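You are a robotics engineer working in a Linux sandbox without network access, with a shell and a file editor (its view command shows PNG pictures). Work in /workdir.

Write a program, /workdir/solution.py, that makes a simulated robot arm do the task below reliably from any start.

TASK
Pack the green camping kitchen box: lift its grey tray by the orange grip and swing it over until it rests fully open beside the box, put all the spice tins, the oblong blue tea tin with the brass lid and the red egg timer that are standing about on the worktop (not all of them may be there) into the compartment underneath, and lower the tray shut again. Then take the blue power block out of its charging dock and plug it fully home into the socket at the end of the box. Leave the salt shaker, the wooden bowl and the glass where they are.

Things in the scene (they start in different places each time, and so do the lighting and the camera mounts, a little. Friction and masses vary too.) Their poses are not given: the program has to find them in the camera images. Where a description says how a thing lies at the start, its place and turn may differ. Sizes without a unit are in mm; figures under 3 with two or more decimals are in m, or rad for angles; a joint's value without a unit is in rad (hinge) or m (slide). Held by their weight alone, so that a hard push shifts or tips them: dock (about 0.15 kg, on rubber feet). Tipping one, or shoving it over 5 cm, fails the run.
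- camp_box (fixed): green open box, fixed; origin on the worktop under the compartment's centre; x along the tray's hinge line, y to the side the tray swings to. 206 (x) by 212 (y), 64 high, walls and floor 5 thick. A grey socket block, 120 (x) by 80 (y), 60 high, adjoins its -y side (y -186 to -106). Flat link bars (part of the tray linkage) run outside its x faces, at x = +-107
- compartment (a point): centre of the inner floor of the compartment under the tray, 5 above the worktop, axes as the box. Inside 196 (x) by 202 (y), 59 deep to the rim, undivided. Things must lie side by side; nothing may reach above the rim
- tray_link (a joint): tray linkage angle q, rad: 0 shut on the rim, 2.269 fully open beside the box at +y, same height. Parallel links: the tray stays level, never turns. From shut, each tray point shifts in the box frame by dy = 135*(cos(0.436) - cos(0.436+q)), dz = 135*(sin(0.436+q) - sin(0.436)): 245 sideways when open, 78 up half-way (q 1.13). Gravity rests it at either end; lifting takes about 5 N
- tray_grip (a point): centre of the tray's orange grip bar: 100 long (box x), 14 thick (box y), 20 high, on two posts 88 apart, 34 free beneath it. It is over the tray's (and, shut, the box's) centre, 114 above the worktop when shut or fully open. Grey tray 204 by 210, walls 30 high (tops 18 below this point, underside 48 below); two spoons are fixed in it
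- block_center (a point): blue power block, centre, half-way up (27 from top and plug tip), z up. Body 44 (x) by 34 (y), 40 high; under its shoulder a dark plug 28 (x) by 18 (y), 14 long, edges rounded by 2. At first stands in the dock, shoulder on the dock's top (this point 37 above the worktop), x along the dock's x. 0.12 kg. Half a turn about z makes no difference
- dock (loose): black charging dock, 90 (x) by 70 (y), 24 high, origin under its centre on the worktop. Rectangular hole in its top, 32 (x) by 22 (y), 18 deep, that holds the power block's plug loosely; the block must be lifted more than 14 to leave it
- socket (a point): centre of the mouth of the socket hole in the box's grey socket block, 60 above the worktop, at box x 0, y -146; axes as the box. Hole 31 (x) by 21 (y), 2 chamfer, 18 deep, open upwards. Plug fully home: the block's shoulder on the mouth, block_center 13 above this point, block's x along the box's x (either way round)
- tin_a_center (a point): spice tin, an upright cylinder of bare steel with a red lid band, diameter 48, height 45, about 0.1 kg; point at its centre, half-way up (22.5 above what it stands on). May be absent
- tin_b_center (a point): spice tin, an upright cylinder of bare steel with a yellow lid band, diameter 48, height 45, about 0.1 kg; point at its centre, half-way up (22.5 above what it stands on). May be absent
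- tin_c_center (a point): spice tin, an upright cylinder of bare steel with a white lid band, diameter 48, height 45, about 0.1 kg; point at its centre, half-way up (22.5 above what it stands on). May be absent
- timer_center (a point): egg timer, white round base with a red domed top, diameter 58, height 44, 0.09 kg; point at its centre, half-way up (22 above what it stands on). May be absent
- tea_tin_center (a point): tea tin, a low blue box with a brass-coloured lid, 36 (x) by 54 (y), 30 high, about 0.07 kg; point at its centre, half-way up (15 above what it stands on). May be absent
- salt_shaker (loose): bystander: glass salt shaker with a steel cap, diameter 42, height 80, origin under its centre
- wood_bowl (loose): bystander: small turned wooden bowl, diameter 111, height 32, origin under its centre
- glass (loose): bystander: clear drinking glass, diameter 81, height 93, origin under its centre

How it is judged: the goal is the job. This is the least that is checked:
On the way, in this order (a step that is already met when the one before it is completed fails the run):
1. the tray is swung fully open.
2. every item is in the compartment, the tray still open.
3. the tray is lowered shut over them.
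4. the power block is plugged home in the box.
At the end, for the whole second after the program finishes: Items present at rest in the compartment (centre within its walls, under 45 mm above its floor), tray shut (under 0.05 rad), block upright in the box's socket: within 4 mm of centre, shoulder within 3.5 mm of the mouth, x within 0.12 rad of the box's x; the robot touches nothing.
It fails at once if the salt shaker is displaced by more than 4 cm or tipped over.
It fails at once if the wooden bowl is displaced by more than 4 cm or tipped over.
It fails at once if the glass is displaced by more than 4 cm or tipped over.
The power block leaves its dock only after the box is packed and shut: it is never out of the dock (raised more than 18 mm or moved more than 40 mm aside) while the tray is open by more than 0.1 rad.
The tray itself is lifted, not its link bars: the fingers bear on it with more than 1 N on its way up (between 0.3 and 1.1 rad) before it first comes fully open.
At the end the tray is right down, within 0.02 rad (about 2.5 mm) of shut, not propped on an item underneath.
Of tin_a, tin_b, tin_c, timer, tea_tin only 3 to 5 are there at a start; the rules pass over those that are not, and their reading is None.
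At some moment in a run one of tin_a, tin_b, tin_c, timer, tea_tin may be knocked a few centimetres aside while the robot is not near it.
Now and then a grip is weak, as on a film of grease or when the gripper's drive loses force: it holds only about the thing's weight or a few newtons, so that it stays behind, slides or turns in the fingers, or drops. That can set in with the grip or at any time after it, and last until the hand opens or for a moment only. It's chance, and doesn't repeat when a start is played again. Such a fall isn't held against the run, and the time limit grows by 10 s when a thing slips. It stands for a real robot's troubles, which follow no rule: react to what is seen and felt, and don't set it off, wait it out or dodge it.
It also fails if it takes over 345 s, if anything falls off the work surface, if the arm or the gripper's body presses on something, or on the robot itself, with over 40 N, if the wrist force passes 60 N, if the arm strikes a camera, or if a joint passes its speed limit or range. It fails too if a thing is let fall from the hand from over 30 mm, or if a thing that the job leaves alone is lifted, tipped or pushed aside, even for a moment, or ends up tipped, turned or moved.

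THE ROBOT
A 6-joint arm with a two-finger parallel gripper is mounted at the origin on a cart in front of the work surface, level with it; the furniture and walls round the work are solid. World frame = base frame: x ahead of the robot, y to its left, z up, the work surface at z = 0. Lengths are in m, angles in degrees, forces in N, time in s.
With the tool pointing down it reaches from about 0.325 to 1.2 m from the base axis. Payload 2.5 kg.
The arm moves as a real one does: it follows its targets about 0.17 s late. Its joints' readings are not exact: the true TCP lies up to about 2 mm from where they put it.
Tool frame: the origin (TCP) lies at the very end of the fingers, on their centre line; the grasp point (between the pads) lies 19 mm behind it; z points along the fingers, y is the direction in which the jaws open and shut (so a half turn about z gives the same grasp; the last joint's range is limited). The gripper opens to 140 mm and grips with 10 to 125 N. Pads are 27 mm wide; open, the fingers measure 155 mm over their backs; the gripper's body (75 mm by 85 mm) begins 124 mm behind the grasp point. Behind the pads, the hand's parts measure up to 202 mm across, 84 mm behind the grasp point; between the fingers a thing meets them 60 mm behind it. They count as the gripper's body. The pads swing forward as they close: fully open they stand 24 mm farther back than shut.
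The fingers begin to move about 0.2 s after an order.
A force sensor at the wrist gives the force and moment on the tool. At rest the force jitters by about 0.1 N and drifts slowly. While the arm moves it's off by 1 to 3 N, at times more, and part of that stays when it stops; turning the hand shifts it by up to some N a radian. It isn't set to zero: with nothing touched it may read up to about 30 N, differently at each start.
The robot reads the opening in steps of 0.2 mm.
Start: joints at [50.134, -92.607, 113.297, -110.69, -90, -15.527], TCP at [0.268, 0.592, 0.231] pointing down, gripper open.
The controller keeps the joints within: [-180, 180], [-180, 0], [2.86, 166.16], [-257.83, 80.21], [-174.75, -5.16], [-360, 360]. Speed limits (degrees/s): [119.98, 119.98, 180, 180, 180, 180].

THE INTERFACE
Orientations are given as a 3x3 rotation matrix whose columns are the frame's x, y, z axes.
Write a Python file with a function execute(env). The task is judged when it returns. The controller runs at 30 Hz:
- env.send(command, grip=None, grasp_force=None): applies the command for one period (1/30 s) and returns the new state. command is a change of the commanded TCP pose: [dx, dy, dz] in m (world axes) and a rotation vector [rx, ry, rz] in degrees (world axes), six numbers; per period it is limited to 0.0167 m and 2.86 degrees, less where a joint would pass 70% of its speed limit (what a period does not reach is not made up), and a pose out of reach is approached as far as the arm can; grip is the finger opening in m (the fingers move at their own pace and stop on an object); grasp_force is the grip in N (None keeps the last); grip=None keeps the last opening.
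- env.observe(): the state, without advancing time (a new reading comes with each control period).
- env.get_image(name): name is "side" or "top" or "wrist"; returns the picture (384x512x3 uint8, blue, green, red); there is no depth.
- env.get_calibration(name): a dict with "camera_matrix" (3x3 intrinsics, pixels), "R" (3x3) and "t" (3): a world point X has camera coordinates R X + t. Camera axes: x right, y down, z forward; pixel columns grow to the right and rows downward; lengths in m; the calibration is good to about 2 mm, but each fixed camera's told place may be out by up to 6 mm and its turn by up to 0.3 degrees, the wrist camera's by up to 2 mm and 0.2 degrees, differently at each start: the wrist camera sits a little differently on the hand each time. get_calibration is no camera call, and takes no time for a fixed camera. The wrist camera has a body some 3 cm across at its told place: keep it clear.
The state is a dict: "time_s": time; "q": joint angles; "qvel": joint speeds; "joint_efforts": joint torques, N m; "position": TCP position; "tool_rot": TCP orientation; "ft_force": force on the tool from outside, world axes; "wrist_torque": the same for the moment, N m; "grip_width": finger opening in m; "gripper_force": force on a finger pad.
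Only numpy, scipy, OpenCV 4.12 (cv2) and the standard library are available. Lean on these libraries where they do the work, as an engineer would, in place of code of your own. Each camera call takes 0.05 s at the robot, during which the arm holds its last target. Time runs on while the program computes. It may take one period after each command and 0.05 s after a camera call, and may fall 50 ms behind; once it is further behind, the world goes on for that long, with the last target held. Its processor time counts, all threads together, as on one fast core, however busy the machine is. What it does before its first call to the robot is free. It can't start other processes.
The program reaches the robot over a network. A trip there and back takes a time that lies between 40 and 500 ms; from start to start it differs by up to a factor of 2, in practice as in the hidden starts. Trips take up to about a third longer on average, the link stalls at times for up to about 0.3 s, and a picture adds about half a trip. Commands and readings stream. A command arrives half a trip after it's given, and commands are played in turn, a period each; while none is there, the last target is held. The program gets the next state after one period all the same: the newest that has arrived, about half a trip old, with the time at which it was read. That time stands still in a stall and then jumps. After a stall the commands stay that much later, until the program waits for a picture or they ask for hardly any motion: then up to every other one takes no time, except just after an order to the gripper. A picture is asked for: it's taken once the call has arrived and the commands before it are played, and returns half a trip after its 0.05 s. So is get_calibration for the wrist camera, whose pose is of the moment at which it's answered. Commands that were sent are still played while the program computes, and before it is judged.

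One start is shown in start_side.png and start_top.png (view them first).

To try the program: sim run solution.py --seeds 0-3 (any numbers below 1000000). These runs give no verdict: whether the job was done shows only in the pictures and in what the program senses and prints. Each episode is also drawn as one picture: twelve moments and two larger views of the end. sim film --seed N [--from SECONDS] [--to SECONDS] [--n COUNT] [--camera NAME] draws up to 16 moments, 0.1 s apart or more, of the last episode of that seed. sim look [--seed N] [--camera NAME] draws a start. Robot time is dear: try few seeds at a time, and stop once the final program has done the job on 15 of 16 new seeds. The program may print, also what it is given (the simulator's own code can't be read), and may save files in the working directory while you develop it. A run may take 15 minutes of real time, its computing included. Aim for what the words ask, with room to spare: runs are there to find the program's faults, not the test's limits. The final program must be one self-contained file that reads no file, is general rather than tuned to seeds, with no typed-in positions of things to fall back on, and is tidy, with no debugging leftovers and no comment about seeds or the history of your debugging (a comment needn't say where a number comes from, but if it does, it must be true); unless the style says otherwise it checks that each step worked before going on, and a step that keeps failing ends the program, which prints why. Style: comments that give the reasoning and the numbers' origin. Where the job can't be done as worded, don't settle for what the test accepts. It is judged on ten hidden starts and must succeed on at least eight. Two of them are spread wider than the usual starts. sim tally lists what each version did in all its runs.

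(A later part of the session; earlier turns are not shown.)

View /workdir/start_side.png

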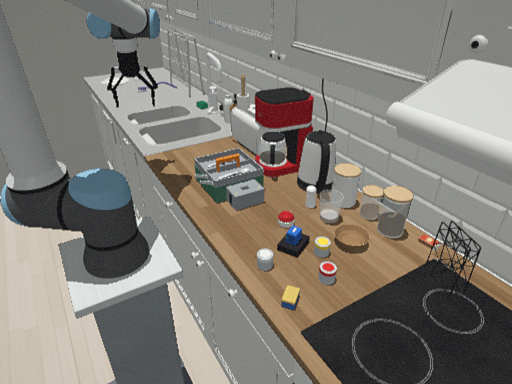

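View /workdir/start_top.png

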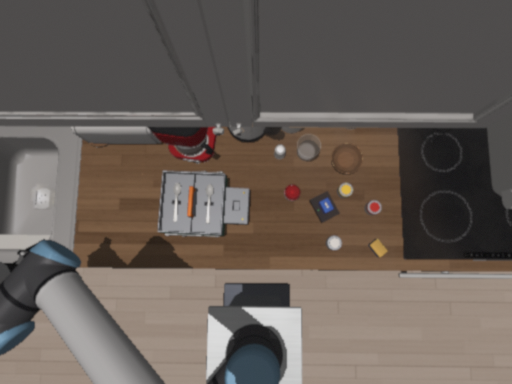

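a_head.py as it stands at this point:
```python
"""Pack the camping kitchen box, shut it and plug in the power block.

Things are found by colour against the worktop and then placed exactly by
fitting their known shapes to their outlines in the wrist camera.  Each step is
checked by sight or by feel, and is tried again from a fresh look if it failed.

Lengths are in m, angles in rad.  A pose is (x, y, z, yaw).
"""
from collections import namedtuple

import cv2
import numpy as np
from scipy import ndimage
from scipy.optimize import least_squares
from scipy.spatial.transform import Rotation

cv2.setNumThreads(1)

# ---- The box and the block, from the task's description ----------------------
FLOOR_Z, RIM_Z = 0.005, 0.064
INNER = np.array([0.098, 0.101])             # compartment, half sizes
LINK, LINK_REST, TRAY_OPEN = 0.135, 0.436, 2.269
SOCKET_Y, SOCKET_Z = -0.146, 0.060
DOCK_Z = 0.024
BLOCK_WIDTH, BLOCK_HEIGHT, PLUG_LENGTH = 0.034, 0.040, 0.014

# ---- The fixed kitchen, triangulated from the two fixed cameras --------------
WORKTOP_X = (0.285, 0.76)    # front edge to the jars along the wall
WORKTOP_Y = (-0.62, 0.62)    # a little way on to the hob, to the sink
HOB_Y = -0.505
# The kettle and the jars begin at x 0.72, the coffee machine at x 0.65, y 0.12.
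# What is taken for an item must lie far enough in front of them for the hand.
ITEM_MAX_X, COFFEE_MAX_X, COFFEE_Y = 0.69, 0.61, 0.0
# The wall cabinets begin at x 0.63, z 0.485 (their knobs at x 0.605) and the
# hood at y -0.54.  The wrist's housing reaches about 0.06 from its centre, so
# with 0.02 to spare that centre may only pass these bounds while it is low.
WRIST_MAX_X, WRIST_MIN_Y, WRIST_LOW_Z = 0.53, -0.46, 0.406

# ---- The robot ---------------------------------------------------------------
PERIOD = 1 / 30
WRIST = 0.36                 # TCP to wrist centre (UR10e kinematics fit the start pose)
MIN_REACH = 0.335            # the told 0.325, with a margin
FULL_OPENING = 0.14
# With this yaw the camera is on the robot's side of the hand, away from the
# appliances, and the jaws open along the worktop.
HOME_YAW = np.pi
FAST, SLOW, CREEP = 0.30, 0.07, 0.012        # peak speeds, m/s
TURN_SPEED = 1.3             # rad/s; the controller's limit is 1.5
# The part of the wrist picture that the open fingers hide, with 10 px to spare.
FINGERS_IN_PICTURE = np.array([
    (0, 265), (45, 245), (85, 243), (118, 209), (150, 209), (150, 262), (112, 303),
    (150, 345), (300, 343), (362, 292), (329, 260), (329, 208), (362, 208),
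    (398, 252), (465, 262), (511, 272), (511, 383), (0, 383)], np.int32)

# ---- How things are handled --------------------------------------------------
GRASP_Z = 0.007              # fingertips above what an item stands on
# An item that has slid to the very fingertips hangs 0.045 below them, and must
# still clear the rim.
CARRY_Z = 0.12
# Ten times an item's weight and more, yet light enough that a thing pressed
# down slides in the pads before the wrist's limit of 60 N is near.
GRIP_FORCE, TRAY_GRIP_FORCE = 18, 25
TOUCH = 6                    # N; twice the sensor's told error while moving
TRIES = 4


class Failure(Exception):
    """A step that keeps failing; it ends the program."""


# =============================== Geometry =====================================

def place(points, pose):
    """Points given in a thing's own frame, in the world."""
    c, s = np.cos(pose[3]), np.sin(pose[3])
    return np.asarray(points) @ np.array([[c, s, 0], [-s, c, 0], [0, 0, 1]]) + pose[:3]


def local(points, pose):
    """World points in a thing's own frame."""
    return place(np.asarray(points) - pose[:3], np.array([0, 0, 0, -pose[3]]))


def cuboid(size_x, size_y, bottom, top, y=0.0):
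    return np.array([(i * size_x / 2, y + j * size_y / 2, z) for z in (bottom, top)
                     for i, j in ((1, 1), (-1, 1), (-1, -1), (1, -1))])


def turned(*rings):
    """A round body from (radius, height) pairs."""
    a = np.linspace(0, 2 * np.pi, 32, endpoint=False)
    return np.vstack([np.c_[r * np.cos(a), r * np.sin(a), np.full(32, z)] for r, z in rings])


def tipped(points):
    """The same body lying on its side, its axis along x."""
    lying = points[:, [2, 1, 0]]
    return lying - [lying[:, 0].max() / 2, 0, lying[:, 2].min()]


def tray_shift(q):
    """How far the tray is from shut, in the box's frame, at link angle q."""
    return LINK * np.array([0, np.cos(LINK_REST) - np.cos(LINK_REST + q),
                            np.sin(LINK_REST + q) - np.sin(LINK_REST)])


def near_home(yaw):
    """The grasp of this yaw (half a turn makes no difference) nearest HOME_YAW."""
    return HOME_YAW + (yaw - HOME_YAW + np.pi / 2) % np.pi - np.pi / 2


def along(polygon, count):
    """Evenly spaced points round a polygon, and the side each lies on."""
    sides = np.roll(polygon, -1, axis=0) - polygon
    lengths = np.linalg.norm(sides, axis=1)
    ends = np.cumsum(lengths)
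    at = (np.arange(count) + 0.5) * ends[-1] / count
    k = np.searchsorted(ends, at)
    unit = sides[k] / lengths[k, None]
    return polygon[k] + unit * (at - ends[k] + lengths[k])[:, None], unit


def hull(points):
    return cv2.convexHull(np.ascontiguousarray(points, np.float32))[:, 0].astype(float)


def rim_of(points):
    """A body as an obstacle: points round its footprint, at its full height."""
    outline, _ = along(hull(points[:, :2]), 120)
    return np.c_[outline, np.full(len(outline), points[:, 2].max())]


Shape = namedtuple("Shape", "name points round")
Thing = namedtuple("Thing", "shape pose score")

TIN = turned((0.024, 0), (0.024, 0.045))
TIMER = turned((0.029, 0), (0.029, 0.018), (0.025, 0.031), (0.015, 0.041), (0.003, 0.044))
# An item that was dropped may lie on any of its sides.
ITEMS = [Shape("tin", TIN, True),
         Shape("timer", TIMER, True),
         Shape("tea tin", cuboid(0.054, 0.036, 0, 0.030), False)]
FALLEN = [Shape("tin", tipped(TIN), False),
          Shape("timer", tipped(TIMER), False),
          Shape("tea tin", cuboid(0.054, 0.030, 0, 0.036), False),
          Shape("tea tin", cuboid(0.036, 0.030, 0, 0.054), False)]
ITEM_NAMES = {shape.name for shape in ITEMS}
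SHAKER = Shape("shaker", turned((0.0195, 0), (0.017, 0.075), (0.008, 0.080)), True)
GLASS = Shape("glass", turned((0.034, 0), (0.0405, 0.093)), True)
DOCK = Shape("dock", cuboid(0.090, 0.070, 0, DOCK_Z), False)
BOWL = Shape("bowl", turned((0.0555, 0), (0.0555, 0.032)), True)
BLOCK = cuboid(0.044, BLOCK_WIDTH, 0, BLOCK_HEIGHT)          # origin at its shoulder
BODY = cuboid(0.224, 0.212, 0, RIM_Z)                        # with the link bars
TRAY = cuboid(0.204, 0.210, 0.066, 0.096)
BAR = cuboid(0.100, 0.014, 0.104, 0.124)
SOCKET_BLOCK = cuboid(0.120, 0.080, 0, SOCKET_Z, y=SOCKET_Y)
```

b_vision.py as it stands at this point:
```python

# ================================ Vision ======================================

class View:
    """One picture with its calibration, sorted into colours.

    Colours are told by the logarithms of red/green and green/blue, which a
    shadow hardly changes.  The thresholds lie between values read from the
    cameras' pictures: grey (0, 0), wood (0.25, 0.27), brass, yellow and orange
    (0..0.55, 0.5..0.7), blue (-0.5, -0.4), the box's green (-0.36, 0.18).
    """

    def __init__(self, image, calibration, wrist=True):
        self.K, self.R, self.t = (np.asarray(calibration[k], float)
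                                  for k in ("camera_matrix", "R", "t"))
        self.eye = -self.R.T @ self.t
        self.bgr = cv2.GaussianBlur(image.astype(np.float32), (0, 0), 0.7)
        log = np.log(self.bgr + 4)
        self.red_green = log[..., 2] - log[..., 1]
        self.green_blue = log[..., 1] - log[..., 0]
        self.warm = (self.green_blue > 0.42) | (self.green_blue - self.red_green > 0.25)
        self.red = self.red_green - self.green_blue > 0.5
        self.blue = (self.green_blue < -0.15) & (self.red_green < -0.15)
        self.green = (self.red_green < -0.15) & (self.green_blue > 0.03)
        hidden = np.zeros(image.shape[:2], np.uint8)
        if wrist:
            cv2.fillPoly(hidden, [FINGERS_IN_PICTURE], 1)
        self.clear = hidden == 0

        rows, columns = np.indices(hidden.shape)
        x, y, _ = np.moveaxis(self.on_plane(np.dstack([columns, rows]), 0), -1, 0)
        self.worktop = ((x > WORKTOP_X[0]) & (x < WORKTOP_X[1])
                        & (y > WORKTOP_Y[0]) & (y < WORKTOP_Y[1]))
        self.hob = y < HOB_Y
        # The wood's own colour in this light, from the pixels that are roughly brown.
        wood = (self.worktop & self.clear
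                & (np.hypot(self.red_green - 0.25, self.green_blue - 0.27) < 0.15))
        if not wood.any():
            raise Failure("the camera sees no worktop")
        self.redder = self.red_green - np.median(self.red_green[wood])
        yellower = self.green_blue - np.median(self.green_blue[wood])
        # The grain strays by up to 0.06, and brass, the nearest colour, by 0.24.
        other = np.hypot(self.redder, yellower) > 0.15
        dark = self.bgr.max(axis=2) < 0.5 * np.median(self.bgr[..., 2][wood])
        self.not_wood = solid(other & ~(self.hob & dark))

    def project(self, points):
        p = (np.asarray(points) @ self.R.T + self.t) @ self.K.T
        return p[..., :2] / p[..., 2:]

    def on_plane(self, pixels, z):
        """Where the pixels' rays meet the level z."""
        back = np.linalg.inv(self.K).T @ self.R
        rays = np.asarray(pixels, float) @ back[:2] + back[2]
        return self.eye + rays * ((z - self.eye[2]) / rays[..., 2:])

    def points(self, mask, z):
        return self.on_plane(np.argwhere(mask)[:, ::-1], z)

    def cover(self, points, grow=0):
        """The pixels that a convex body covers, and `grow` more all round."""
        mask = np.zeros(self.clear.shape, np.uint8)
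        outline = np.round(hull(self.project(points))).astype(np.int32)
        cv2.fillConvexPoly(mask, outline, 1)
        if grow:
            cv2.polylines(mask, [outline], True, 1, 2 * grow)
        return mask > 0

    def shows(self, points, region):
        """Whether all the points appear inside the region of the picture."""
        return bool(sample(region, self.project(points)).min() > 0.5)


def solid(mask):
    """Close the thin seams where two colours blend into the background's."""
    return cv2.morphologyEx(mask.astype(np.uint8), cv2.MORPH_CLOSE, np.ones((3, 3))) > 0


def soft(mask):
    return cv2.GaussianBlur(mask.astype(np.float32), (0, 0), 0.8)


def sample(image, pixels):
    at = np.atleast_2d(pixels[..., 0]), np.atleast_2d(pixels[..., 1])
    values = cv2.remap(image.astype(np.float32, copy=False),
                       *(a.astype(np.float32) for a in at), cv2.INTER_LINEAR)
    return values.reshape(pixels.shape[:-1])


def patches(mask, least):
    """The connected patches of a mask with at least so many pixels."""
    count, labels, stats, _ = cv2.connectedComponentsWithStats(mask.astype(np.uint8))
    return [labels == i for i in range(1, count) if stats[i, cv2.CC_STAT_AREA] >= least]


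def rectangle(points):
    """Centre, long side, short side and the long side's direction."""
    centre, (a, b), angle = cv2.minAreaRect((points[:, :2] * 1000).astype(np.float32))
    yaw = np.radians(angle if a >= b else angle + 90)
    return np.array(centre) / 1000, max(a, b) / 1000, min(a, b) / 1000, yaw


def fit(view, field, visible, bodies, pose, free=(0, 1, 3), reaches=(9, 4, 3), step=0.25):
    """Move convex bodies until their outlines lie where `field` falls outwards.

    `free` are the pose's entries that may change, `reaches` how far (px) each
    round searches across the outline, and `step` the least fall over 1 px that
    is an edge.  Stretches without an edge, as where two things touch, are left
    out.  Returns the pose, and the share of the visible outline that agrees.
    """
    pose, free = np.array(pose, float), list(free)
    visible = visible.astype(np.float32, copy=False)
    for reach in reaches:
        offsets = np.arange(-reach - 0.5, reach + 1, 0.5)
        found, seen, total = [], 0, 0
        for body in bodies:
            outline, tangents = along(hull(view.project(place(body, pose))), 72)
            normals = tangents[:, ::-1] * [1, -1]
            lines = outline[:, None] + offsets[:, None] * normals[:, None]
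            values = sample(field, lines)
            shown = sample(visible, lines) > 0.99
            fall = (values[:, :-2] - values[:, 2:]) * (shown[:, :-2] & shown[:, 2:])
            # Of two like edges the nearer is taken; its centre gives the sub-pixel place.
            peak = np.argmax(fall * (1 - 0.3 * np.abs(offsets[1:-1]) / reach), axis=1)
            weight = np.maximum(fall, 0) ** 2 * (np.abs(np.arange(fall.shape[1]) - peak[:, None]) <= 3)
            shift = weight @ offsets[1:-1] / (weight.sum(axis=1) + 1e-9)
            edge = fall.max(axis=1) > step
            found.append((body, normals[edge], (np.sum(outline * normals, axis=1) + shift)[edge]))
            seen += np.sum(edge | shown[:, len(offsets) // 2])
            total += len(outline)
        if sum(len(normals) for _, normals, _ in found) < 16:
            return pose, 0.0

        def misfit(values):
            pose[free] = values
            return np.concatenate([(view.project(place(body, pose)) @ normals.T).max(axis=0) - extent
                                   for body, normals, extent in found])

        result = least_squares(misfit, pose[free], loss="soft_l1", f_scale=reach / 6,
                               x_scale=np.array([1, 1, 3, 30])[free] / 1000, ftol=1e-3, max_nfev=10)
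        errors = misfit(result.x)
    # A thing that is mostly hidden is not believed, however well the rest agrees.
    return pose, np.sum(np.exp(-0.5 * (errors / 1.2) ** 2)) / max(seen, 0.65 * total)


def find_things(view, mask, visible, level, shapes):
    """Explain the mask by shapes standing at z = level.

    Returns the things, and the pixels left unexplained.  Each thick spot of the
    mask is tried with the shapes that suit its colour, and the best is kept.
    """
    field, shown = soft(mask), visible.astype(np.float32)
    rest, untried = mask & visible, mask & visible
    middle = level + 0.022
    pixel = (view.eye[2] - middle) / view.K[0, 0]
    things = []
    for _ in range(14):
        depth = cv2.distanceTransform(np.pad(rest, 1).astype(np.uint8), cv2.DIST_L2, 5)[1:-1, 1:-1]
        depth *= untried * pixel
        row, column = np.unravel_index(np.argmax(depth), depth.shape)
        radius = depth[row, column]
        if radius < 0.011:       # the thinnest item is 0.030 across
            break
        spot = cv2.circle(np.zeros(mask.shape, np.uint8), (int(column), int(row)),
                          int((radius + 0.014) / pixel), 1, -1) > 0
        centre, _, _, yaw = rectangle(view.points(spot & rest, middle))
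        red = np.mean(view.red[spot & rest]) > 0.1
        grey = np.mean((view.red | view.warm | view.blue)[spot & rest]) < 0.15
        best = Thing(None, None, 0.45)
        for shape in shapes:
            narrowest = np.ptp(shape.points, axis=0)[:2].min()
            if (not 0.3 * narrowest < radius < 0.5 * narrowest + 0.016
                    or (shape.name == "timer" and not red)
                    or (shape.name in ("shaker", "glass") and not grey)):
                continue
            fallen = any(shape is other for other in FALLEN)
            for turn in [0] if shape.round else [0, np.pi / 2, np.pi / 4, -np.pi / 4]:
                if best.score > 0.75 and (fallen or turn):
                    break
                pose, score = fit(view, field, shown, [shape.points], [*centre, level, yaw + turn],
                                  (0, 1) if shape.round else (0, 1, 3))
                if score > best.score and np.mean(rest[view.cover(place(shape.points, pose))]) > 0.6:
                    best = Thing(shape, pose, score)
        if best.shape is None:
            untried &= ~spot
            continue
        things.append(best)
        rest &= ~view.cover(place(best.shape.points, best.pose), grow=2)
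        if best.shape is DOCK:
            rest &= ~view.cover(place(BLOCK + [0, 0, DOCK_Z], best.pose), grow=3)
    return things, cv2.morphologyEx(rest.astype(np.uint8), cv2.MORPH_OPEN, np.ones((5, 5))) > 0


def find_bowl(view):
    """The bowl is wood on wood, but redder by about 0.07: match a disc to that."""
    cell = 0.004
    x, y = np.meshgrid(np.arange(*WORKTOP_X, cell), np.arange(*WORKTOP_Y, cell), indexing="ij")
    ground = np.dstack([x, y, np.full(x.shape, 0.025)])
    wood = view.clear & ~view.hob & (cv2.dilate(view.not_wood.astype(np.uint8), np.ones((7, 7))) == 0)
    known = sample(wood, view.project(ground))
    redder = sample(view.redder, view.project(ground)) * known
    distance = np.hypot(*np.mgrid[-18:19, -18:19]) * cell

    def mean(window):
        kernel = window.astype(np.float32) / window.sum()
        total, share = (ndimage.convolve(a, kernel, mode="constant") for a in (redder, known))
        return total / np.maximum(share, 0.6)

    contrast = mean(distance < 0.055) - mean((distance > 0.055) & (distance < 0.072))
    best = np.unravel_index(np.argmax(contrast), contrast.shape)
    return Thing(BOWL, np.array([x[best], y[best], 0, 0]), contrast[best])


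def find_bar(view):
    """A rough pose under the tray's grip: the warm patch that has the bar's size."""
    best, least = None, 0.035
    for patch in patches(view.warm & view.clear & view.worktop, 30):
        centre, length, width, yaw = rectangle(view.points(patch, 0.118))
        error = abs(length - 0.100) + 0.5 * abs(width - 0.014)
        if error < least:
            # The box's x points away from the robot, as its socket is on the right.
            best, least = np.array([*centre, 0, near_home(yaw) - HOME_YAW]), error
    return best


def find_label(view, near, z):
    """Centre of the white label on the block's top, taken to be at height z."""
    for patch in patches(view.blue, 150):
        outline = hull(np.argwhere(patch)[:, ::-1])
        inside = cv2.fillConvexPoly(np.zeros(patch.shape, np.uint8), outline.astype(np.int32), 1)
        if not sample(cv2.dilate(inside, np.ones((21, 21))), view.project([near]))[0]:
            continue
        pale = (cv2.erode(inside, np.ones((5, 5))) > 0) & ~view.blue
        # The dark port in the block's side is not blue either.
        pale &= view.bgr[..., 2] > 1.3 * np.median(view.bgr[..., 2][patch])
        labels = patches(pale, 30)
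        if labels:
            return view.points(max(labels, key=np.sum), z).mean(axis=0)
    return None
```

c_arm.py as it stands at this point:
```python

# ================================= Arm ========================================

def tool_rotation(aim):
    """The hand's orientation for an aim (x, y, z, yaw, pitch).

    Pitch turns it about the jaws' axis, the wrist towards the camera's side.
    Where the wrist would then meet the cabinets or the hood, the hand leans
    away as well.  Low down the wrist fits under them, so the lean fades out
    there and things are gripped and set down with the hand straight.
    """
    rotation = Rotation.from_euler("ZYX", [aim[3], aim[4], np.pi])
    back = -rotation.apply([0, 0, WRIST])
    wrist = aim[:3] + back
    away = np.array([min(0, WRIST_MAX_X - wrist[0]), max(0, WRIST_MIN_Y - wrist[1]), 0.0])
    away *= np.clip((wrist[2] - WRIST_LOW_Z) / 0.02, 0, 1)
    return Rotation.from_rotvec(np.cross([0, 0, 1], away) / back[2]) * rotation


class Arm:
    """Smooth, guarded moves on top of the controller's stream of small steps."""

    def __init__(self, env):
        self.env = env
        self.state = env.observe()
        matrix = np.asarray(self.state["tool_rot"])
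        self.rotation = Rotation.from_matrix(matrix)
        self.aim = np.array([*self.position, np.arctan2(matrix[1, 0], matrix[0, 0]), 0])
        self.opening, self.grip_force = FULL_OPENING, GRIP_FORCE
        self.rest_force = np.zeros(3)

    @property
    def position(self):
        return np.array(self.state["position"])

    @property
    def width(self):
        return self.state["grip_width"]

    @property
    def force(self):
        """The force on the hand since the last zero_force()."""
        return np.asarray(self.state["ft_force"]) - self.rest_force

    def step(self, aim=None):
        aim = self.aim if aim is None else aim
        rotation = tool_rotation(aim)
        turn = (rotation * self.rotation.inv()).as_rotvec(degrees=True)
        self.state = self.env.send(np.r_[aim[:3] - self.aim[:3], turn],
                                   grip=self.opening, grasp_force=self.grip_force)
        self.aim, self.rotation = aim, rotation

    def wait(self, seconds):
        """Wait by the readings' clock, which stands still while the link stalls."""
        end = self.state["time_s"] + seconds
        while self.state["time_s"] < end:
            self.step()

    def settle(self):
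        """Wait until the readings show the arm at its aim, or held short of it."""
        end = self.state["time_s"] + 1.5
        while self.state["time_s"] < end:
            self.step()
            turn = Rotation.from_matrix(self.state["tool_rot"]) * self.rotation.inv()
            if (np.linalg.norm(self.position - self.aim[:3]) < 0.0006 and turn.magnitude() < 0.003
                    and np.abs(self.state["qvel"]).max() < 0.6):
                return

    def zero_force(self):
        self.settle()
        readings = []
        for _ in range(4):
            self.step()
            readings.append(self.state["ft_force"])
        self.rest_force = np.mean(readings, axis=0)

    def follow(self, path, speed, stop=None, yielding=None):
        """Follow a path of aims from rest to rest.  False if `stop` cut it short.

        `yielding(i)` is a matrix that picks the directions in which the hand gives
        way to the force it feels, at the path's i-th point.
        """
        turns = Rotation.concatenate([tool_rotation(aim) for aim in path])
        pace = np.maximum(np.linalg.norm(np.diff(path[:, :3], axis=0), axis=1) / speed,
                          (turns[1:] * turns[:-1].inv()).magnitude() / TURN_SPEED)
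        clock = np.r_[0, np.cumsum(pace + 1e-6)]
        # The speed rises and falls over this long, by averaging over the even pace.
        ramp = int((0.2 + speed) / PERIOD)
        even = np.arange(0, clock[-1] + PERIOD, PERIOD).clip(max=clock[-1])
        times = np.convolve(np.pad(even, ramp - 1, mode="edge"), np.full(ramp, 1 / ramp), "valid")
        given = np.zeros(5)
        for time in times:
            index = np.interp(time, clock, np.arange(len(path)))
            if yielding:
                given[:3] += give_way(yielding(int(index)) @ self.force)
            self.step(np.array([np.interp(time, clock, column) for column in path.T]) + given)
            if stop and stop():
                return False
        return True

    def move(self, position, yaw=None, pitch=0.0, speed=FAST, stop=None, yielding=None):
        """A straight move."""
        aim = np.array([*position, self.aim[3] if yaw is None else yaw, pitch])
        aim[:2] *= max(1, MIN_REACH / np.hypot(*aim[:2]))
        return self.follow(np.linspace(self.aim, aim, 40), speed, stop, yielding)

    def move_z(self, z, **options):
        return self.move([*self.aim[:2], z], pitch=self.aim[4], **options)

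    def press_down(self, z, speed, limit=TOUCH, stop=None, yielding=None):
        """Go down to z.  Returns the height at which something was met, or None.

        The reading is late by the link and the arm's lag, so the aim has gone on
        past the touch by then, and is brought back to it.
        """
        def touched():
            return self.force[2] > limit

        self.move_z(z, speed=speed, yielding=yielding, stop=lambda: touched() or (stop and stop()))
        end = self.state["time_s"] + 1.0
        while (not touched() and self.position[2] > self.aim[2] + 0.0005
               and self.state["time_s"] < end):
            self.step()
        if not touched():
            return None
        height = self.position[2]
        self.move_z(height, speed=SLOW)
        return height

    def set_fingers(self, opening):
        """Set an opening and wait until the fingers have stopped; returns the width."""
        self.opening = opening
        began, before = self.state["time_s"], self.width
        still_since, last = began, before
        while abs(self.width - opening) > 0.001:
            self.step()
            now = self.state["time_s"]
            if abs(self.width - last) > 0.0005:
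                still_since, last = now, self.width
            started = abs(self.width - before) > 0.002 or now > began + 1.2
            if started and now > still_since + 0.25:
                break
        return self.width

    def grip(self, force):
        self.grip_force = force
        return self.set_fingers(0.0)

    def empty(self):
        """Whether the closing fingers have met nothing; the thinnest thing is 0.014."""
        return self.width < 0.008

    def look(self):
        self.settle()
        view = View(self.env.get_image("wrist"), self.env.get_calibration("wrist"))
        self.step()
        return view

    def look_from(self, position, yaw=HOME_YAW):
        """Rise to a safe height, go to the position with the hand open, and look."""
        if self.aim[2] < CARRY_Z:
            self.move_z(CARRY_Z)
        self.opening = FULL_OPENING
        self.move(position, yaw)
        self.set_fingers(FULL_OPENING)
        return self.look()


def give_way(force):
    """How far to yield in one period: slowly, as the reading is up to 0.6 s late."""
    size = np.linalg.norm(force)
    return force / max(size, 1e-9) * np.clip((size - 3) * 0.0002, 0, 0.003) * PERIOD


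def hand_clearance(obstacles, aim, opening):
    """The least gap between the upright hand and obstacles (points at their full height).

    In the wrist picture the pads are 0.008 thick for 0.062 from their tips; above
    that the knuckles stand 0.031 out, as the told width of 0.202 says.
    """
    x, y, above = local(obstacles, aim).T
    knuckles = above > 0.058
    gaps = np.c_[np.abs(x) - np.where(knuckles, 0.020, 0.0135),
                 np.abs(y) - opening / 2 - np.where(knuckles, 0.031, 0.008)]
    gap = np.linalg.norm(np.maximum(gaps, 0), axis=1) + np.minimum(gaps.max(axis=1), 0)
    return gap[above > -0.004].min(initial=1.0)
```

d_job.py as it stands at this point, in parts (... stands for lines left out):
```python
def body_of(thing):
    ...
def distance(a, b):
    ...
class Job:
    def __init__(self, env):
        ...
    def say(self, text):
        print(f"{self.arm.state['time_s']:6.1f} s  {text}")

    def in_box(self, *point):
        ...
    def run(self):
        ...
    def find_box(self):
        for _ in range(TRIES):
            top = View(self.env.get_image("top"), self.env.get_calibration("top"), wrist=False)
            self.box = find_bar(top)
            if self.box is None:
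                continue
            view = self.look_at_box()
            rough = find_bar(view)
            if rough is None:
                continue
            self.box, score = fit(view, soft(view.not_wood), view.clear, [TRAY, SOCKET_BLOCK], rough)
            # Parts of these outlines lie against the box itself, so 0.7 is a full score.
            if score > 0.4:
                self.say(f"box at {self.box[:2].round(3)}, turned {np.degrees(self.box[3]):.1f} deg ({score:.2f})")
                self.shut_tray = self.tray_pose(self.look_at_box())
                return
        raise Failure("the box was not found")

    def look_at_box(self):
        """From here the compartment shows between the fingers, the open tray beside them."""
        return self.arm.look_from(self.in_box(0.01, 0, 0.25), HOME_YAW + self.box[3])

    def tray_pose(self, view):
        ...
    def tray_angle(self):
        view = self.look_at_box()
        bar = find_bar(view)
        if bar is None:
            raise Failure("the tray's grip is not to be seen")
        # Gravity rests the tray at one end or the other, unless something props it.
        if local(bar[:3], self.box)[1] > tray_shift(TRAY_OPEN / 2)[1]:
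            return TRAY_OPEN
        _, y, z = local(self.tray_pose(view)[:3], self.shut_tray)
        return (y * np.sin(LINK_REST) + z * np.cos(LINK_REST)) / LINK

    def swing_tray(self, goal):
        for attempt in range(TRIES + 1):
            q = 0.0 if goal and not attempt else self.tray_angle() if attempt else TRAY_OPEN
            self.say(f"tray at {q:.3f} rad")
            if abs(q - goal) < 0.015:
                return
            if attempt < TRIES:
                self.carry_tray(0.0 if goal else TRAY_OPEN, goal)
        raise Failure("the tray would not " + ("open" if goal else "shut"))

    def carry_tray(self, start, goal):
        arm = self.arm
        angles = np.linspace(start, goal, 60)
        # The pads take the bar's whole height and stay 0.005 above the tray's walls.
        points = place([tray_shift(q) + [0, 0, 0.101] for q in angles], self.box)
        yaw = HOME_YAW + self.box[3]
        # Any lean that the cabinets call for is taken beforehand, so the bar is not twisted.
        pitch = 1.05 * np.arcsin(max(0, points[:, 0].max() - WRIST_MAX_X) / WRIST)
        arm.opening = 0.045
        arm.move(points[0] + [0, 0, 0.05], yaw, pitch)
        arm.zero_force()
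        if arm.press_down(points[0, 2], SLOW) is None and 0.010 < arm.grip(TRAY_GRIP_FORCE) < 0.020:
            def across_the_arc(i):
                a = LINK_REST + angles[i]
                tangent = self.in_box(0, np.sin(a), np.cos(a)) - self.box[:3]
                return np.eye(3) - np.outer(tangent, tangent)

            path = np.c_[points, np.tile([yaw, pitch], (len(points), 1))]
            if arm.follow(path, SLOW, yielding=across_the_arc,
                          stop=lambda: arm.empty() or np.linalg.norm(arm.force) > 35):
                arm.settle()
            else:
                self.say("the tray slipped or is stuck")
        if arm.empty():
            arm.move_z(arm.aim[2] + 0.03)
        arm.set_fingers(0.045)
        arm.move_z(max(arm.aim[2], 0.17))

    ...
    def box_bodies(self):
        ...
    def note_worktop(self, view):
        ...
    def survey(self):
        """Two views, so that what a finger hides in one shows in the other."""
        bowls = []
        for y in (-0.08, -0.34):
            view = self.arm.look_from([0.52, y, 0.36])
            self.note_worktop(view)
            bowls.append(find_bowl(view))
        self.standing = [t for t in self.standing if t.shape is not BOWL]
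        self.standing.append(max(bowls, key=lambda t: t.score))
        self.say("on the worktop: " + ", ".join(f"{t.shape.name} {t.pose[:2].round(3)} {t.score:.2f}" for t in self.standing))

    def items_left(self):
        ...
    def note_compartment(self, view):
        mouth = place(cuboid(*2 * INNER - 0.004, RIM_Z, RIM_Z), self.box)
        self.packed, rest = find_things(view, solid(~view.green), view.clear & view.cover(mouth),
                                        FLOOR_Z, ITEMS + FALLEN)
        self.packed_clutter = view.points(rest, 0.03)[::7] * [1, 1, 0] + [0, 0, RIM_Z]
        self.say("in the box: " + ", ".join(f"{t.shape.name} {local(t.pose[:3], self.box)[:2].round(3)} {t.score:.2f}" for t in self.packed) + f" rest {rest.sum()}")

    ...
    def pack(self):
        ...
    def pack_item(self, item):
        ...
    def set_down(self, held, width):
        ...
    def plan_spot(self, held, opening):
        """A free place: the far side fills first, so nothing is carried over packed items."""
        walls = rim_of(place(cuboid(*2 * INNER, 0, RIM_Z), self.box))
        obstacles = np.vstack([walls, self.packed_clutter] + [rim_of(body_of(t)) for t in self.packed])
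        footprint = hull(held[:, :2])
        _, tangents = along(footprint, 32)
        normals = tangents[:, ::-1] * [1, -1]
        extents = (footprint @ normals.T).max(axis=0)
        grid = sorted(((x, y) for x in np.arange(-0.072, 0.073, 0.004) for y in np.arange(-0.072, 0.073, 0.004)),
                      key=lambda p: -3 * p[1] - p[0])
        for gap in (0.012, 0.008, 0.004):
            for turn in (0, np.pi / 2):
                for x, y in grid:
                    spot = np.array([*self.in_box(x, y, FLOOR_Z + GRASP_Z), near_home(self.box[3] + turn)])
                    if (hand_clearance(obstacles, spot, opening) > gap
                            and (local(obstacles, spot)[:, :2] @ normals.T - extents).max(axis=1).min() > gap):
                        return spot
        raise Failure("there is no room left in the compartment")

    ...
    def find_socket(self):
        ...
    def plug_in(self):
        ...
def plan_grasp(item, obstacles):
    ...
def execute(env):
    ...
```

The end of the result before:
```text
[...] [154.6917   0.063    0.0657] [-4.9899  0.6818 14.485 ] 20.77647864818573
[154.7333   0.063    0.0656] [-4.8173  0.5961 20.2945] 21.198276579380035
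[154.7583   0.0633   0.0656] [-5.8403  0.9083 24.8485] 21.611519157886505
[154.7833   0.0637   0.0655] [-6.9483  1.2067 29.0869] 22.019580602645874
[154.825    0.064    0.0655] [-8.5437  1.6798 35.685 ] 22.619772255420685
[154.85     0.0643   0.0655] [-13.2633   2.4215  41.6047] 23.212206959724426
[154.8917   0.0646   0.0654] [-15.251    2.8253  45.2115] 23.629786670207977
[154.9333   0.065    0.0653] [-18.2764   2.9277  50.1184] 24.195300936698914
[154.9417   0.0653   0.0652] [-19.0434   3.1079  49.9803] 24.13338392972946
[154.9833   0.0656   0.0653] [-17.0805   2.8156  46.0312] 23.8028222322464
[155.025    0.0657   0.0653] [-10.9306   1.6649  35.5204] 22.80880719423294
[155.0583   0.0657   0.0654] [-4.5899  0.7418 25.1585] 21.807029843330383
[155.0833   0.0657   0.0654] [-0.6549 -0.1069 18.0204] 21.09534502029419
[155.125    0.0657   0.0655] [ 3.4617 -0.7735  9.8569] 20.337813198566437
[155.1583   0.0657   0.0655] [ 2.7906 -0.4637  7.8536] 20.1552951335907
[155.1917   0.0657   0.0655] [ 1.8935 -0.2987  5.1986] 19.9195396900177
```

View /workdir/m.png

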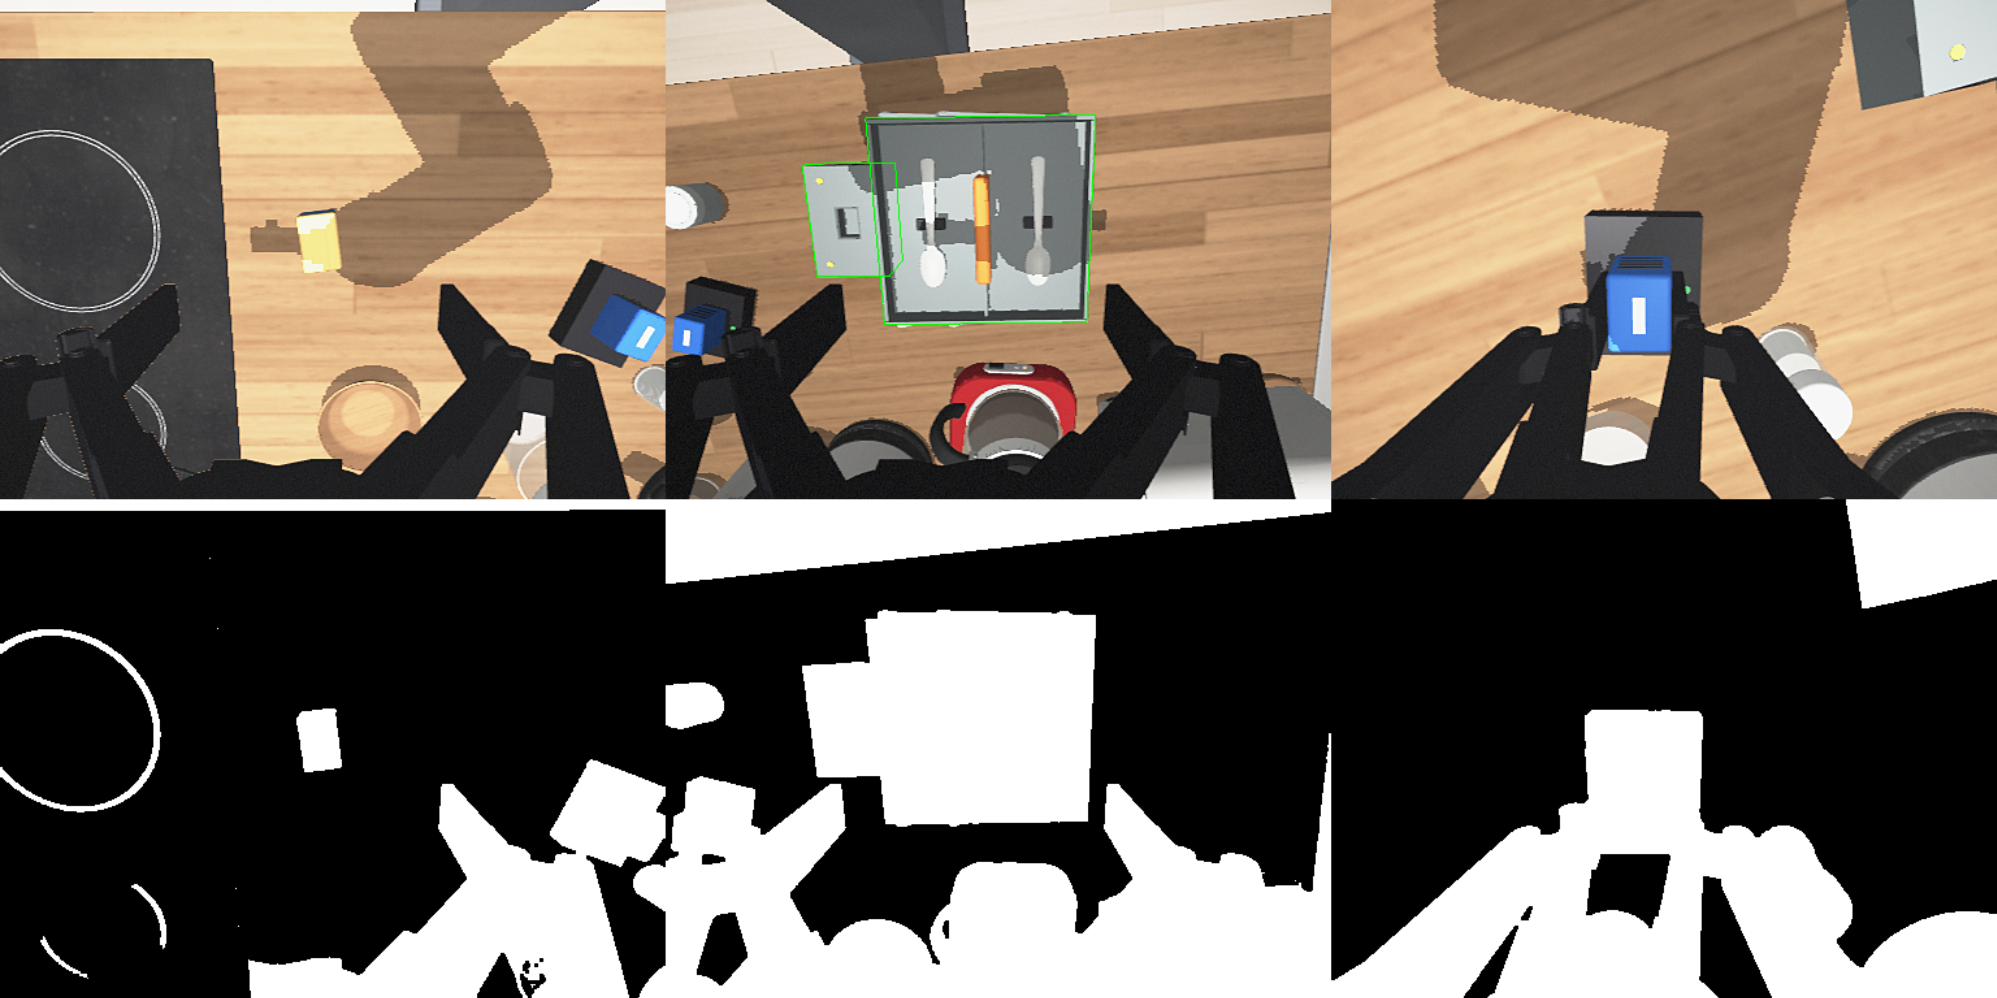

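```bash
cd /workdir; python3 - <<'E'
a=open('a_head.py').read()
a=a.replace('''FAST, SLOW, CREEP = 0.30, 0.07, 0.012        # peak speeds, m/s
''','''FAST, BRISK, SLOW = 0.30, 0.15, 0.06         # m/s
# A contact was measured at 18 N/mm, and is answered up to 0.6 s late.  At this
# speed that makes 27 N.
CREEP = 0.0025
''')
a=a.replace('''GRIP_FORCE, TRAY_GRIP_FORCE = 18, 25''','''GRIP_FORCE, TRAY_GRIP_FORCE = 12, 15''')
a=a.replace('''BODY = cuboid(0.224, 0.212, 0, RIM_Z)                        # with the link bars
''','''# Upright or upside down, on its broad side, on its narrow side.
BLOCK_SHAPES = [Shape("block", body, False)
                for body in (BLOCK, cuboid(0.044, 0.040, 0, 0.034), cuboid(0.040, 0.034, 0, 0.044))]
BODY = cuboid(0.224, 0.212, 0, RIM_Z)                        # with the link bars
LINK_BARS = [cuboid(0.010, 0.150, 0, 0.085) + [x, 0, 0] for x in (-0.108, 0.108)]
''')
a=a.replace("ITEM_NAMES = {shape.name for shape in ITEMS}\n","")
a=a.replace("BLOCK_WIDTH, BLOCK_HEIGHT, PLUG_LENGTH = 0.034, 0.040, 0.014","BLOCK_HEIGHT, PLUG_LENGTH = 0.040, 0.014").replace("cuboid(0.044, BLOCK_WIDTH, 0, BLOCK_HEIGHT)          #","cuboid(0.044, 0.034, 0, BLOCK_HEIGHT)                #")
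open('a_head.py','w').write(a)

b=open('b_vision.py').read()
i=b.index('def find_label')
b=b[:i]+'''def block_outline(view):
    """The pixels within the outline of the largest blue patch, or None."""
    blue = patches(solid(view.blue), 120)
    if not blue:
        return None
    outline = hull(np.argwhere(max(blue, key=np.sum))[:, ::-1]).astype(np.int32)
    return cv2.fillConvexPoly(np.zeros(view.blue.shape, np.uint8), outline, 1) > 0


def find_label(view):
    """The pixels of the white label on the block's top, or None."""
    inside = block_outline(view)
    if inside is None:
        return None
    # The plug and the slots in the block's side are not blue either, but dark.
    pale = view.bgr[..., 2] > 1.3 * np.median(view.bgr[..., 2][inside])
    labels = patches(ndimage.binary_erosion(inside, iterations=2) & ~view.blue & pale, 30)
    return max(labels, key=np.sum) if labels else None


def triangulate(views, masks):
    """The point that lies at the centre of both masks."""
    cameras = [view.K @ np.c_[view.R, view.t] for view in views]
    centres = [np.argwhere(mask).mean(axis=0)[::-1] for mask in masks]
    point = cv2.triangulatePoints(*cameras, *centres)[:, 0]
    return point[:3] / point[3]

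'''
open('b_vision.py','w').write(b)

c=open('c_arm.py').read()
c=c.replace('''        `yielding(i)` is''','''        `speed` is one number, or one for each stretch of the path.
        `yielding(i)` is''')
c=c.replace("ramp = int((0.2 + speed) / PERIOD)","ramp = int((0.2 + np.max(speed)) / PERIOD)")
c=c.replace('''    def press_down(self, z, speed, limit=TOUCH, stop=None, yielding=None):''','''    def press_down(self, z, speed, stop=None, yielding=None):''').replace("self.force[2] > limit","self.force[2] > TOUCH")
c=c.replace('''        while (not touched() and self.position[2] > self.aim[2] + 0.0005''','''        while (not touched() and self.position[2] > self.aim[2] + 0.0003''')
c=c.replace('''        self.move_z(height, speed=SLOW)
''','''        while self.aim[2] < height:
            self.step(self.aim + [0, 0, min(0.005, height - self.aim[2] + 1e-6), 0, 0])
''')
c=c.replace('''    def look_from(self, position, yaw=HOME_YAW):
        """Rise to a safe height, go to the position with the hand open, and look."""
        if self.aim[2] < CARRY_Z:
            self.move_z(CARRY_Z)
''','''    def rise(self, z):
        """Straight up to z, if not there yet."""
        if self.aim[2] < z - 0.001:
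            self.move_z(z, speed=BRISK)

    def look_from(self, position, yaw=HOME_YAW):
        """Rise to a safe height, go to the position with the hand open, and look."""
        self.rise(CARRY_Z)
''')
open('c_arm.py','w').write(c)
E
cat > d_job.py <<'E'

# =============================== Planning =====================================

def body_of(thing):
    return place(thing.shape.points, thing.pose)


def distance(a, b):
    return np.linalg.norm(a[:2] - b[:2])


def plan_grasp(thing, obstacles, spare=0.010):
    """The grasp from above with the most room: its aim, the thing's width, the opening."""
    size = np.ptp(thing.shape.points, axis=0)
    if thing.shape.round:
        choices = [(yaw, size[1]) for yaw in HOME_YAW + np.radians(np.arange(-90, 90, 10))]
    else:
        choices = [(near_home(thing.pose[3]), size[1]), (near_home(thing.pose[3] + np.pi / 2), size[0])]
    best, most = None, -np.inf
    for yaw, width in choices:
        for inside in (spare, spare / 2):
            grasp = np.array([*thing.pose[:2], thing.pose[2] + GRASP_Z, yaw])
            outside = min(hand_clearance(obstacles, grasp, width + 2 * inside), 0.015)
            # Room on both faces of the fingers counts first, then a narrow grip and little turning.
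            merit = min(inside, outside) + 0.5 * outside - 0.05 * width - 0.0003 * abs(yaw - HOME_YAW)
            if merit > most:
                best, most = (grasp, width, width + 2 * inside), merit
    return best


def plan_spot(box, held, opening, obstacles):
    """Where in the compartment to set down an item, given by its points in the hand's frame.

    The side away from the items fills first, so nothing is carried over packed ones.
    """
    obstacles = np.vstack([obstacles, rim_of(place(cuboid(*2 * INNER, 0, RIM_Z), box))])
    footprint = hull(held[:, :2])
    normals = along(footprint, 32)[1][:, ::-1] * [1, -1]
    extents = (footprint @ normals.T).max(axis=0)
    steps = np.arange(-0.072, 0.073, 0.004)
    grid = sorted(((x, y) for x in steps for y in steps), key=lambda p: -p[0] - 3 * p[1])
    for gap in (0.012, 0.008, 0.004):
        for turn in (0, np.pi / 2):
            for x, y in grid:
                spot = np.array([*place([x, y, FLOOR_Z + GRASP_Z], box), near_home(box[3] + turn)])
                if (hand_clearance(obstacles, spot, opening) > gap
                        and (local(obstacles, spot)[:, :2] @ normals.T - extents).max(axis=1).min() > gap):
                    return spot
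    raise Failure("there is no room left in the compartment")


# ================================= Job ========================================

class Job:
    def __init__(self, env):
        self.env, self.arm = env, Arm(env)
        self.box = None
        self.shut_tray = None        # the shut tray's pose as the camera sees it
        self.tray_open = False
        self.fixed = {}              # the dock and the bystanders, by name
        self.items = []              # the items on the worktop
        self.packed = []             # the items in the compartment
        # Points of whatever was seen but not recognised; they are kept clear of.
        self.clutter = self.packed_clutter = np.empty((0, 3))

    def run(self):
        self.find_box()
        self.swing_tray(TRAY_OPEN)
        self.pack()
        self.swing_tray(0.0)
        self.plug_in()

    def say(self, text):
        print(f"{self.arm.state['time_s']:6.1f} s  {text}")

    def in_box(self, *point):
        return place(point, self.box)

    def fixed_bodies(self):
        shift = tray_shift(TRAY_OPEN if self.tray_open else 0)
        bodies = [place(body, self.box) for body in (BODY, SOCKET_BLOCK, TRAY + shift, BAR + shift)]
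        bodies += [body_of(thing) for thing in self.fixed.values()]
        if self.tray_open and "dock" in self.fixed:
            bodies.append(place(BLOCK + [0, 0, DOCK_Z], self.fixed["dock"].pose))
        return bodies

    def obstacles(self):
        bodies = self.fixed_bodies() + [body_of(item) for item in self.items]
        return np.vstack([self.clutter] + [rim_of(body) for body in bodies])

    def close_on(self, grasp, width, opening, force=GRIP_FORCE, pitch=0.0):
        """Come down round a thing and grip it.  False, with the hand open, if that failed."""
        arm = self.arm
        arm.opening = opening
        arm.move([*grasp[:2], max(CARRY_Z, grasp[2] + 0.05)], grasp[3], pitch)
        arm.set_fingers(opening)
        arm.move_z(grasp[2] + 0.05)
        arm.zero_force()
        if arm.press_down(grasp[2], SLOW) is not None:
            self.say("the fingers met something on the way down")
            return False
        if abs(arm.grip(force) - width) > 0.006:
            self.say(f"gripped {arm.width:.3f} instead of {width:.3f}")
            arm.set_fingers(opening)
            return False
        return True

    # ---- The box and its tray ------------------------------------------------

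    def find_box(self):
        for _ in range(TRIES):
            top = View(self.env.get_image("top"), self.env.get_calibration("top"), wrist=False)
            self.box = find_bar(top)
            if self.box is None:
                continue
            view = self.look_at_box()
            rough = find_bar(view)
            if rough is None:
                continue
            self.box, score = fit(view, soft(view.not_wood), clear_of_links(view, rough),
                                  [TRAY, SOCKET_BLOCK], rough)
            # Tray and socket block hide part of each other's outline, so 0.7 is a full score.
            if score > 0.35:
                self.say(f"box at {self.box[:2].round(3)}, turned {np.degrees(self.box[3]):.1f} deg {score:.2f}")
                self.shut_tray = self.tray_pose(self.look_at_box())
                return
        raise Failure("the box was not found")

    def look_at_box(self):
        """From here the compartment shows between the fingers, the open tray beside them."""
        return self.arm.look_from(self.in_box(0.01, 0, 0.25), HOME_YAW + self.box[3])

    def tray_pose(self, view):
        """The pose of the tray when about shut; its size in the picture tells its height."""
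        return fit(view, soft(view.not_wood), view.clear, [TRAY[4:]], self.box, (0, 1, 2))[0]

    def tray_angle(self):
        view = self.look_at_box()
        bar = find_bar(view)
        if bar is None:
            raise Failure("the tray's grip is not to be seen")
        # Gravity rests the tray at one end or the other, unless something props it.
        if local(bar[:3], self.box)[1] > tray_shift(TRAY_OPEN / 2)[1]:
            return TRAY_OPEN
        _, y, z = local(self.tray_pose(view)[:3], self.shut_tray)
        return (y * np.sin(LINK_REST) + z * np.cos(LINK_REST)) / LINK

    def swing_tray(self, goal):
        start = TRAY_OPEN - goal
        for _ in range(TRIES):
            self.carry_tray(start, goal)
            start = self.tray_angle()
            self.say(f"tray at {start:.3f} rad")
            if abs(start - goal) < 0.02:
                self.tray_open = goal > 0
                return
        raise Failure("the tray would not " + ("open" if goal else "shut"))

    def carry_tray(self, start, goal):
        """Take the tray by its grip along the links' arc, giving way across the arc."""
        arm = self.arm
        angles = np.linspace(start, goal, 60)
        # The pads take the bar's whole height and stay 0.005 above the tray's walls.
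        points = place([tray_shift(q) + [0, 0, 0.101] for q in angles], self.box)
        yaw = HOME_YAW + self.box[3]
        # Any lean that the cabinets call for is taken beforehand, so the bar is not twisted.
        pitch = 1.05 * np.arcsin(max(0, points[:, 0].max() - WRIST_MAX_X) / WRIST)
        opening = 0.045

        def across_the_arc(i):
            a = LINK_REST + angles[i]
            tangent = self.in_box(0, np.sin(a), np.cos(a)) - self.box[:3]
            return np.eye(3) - np.outer(tangent, tangent)

        if self.close_on(np.r_[points[0], yaw], 0.014, opening, TRAY_GRIP_FORCE, pitch):
            # It lands slowly, in case it has slid in the pads or something is under it.
            speeds = np.where(np.abs(angles[1:] - goal) < 0.2, 0.015, SLOW)
            if arm.follow(np.c_[points, np.tile([yaw, pitch], (len(points), 1))], speeds,
                          stop=lambda: arm.empty() or np.linalg.norm(arm.force) > 25,
                          yielding=across_the_arc):
                arm.settle()
            else:
                self.say("the tray slipped from the fingers" if arm.empty() else "the tray met resistance")
            if arm.empty():
                arm.move_z(arm.aim[2] + 0.03)
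            arm.set_fingers(opening)
        arm.rise(0.15)

    # ---- Looking for things --------------------------------------------------

    def free_worktop(self, view):
        """The pixels of the worktop that nothing known and fixed covers."""
        visible = view.clear & view.worktop
        for body in self.fixed_bodies():
            visible &= ~view.cover(body, grow=3)
        return visible

    def note_fixed(self, views):
        """Find the dock and the bystanders, each in the view that shows it best."""
        found = []
        for view in views:
            found += find_things(view, view.not_wood, self.free_worktop(view), 0,
                                 ITEMS + [SHAKER, GLASS, DOCK])[0]
            found.append(find_bowl(view))
        for shape in (DOCK, SHAKER, GLASS, BOWL):
            alike = [thing for thing in found if thing.shape is shape]
            if alike:
                self.fixed[shape.name] = max(alike, key=lambda thing: thing.score)
        self.say("to keep clear of: " + listed(self.fixed.values()))

    def note_items(self, view):
        """Bring the list of items up to date with a view; returns those seen in it."""
        visible = self.free_worktop(view)
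        seen, rest = find_things(view, view.not_wood, visible, 0, ITEMS + FALLEN)
        seen = [item for item in seen if item.score > 0.55
                and item.pose[0] < (COFFEE_MAX_X if item.pose[1] > COFFEE_Y else ITEM_MAX_X)]
        # What this view shows only in part is remembered, unless it is now seen better.
        kept = [old for old in self.items if not view.shows(body_of(old), visible)
                and not any(distance(old.pose, new.pose) < 0.03 and new.score > old.score - 0.15
                            for new in seen)]
        seen = [new for new in seen if all(distance(old.pose, new.pose) >= 0.03 for old in kept)]
        self.items = kept + seen
        for item in kept:
            rest &= ~view.cover(body_of(item), grow=6)
        self.clutter = as_obstacle(view, rest & ~view.hob, DOCK_Z + BLOCK_HEIGHT)
        return seen

    def survey(self):
        """Two views of the worktop, so that what a finger hides in one shows in the other."""
        views = [self.arm.look_from([WRIST_MAX_X - 0.01, y, 0.36]) for y in SURVEY_Y]
        if not self.fixed:
            self.note_fixed(views)
        self.items = []
        for view in views:
            self.note_items(view)
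        self.say("on the worktop: " + listed(self.items))

    def note_compartment(self, view):
        mouth = place(cuboid(*2 * INNER - 0.004, RIM_Z, RIM_Z), self.box)
        self.packed, rest = find_things(view, solid(~view.green), view.clear & view.cover(mouth),
                                        FLOOR_Z, ITEMS + FALLEN)
        self.packed_clutter = as_obstacle(view, rest, RIM_Z)
        self.say("in the box: " + listed(self.packed) + f" rest {rest.sum()}")

    # ---- Packing ---------------------------------------------------------------

    def pack(self):
        self.survey()
        setbacks = 0
        while self.items:
            # The nearest first, so that nothing is carried over other items.
            item = min(self.items, key=lambda thing: distance(thing.pose, self.box))
            count, total = len(self.packed), len(self.packed) + len(self.items)
            lifted = self.pack_item(item)
            if lifted:
                view = self.look_at_box()
                self.note_compartment(view)
            if len(self.packed) <= count:
                setbacks += 1
                if setbacks > 2 * TRIES:
                    raise Failure(f"the {item.shape.name} could not be packed")
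                if lifted:
                    self.look_for_dropped(view, total)
            if not self.items:
                self.survey()        # one may have been knocked out of the views so far
        if len(self.packed) < 3:
            raise Failure(f"only {len(self.packed)} items were found, and there are at least 3")

    def look_for_dropped(self, box_view, total):
        self.survey()
        self.note_items(box_view)
        if len(self.items) + len(self.packed) < total:
            self.note_compartment(self.look_at_box())
            self.survey()
        if len(self.items) + len(self.packed) < total:
            raise Failure("a dropped item is nowhere to be seen")

    def pack_item(self, item):
        """Take an item to the compartment.  Returns whether it left its place."""
        arm = self.arm
        # With much of the black hob in the picture the camera would overexpose the wood.
        view = arm.look_from([item.pose[0] + 0.02, max(item.pose[1], HOB_Y + 0.13), 0.17])
        near = [thing for thing in self.note_items(view) if distance(thing.pose, item.pose) < 0.03]
        if not near:
            self.say(f"the {item.shape.name} is not where it was")
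            self.survey()
            return False
        item = near[0]
        self.items = [thing for thing in self.items if thing is not item]
        grasp, width, opening = plan_grasp(item, self.obstacles())
        self.say(f"grasp {item.shape.name} {grasp.round(3)} {width:.3f} {opening:.3f} {item.score:.2f} clear {hand_clearance(self.obstacles(), grasp, opening):.3f}")
        opening_inside = width + 0.010
        spot = plan_spot(self.box, local(body_of(item), grasp), opening_inside,
                         np.vstack([self.packed_clutter] + [rim_of(body_of(t)) for t in self.packed]))
        if not (self.close_on(grasp, width, opening) and self.lift()):
            self.say(f"the {item.shape.name} stayed behind")
            self.items.append(item)
            return False
        if not self.set_down(spot, opening_inside):
            self.say(f"the {item.shape.name} slipped from the fingers")
        return True

    def lift(self, z=CARRY_Z):
        """Lift what was gripped; returns whether it is still in the hand."""
        self.arm.rise(z)
        self.arm.settle()
        return not self.arm.empty()

    def set_down(self, spot, opening, pitch=0.0):
        """Carry what is held to a spot and let go of it there.  False if it was lost on the way."""
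        arm = self.arm
        if arm.move([*spot[:2], arm.aim[2]], spot[3], pitch, stop=arm.empty):
            arm.zero_force()
        if arm.empty():
            return False
        # A thing that has slid down in the pads touches early, and is let go there.
        width = arm.width
        touch = arm.press_down(spot[2], SLOW, stop=lambda: arm.width < width - 0.006)
        if touch is None and arm.aim[2] > spot[2] + 0.002 and not arm.empty():
            arm.wait(0.5)            # the grip changed: it is either lost by now, or still held
            if not arm.empty():
                touch = arm.press_down(spot[2], SLOW / 4, stop=arm.empty)
        self.say(f"touch {touch}")
        if arm.empty():
            return False
        arm.set_fingers(opening)
        return True

    # ---- The power block -----------------------------------------------------

    def plug_in(self):
        socket = self.find_socket()
        near = self.fixed["dock"].pose if "dock" in self.fixed else socket
        for _ in range(2 * TRIES):
            block, plug = self.find_block(near)
            if plug[2] < -0.5:
                self.take_to_socket(block, socket)
                if self.is_home(socket):
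                    return
            else:
                self.stand_up(block, plug)
            near = self.arm.lost_at
        raise Failure("the power block could not be plugged in")
E
echo
```

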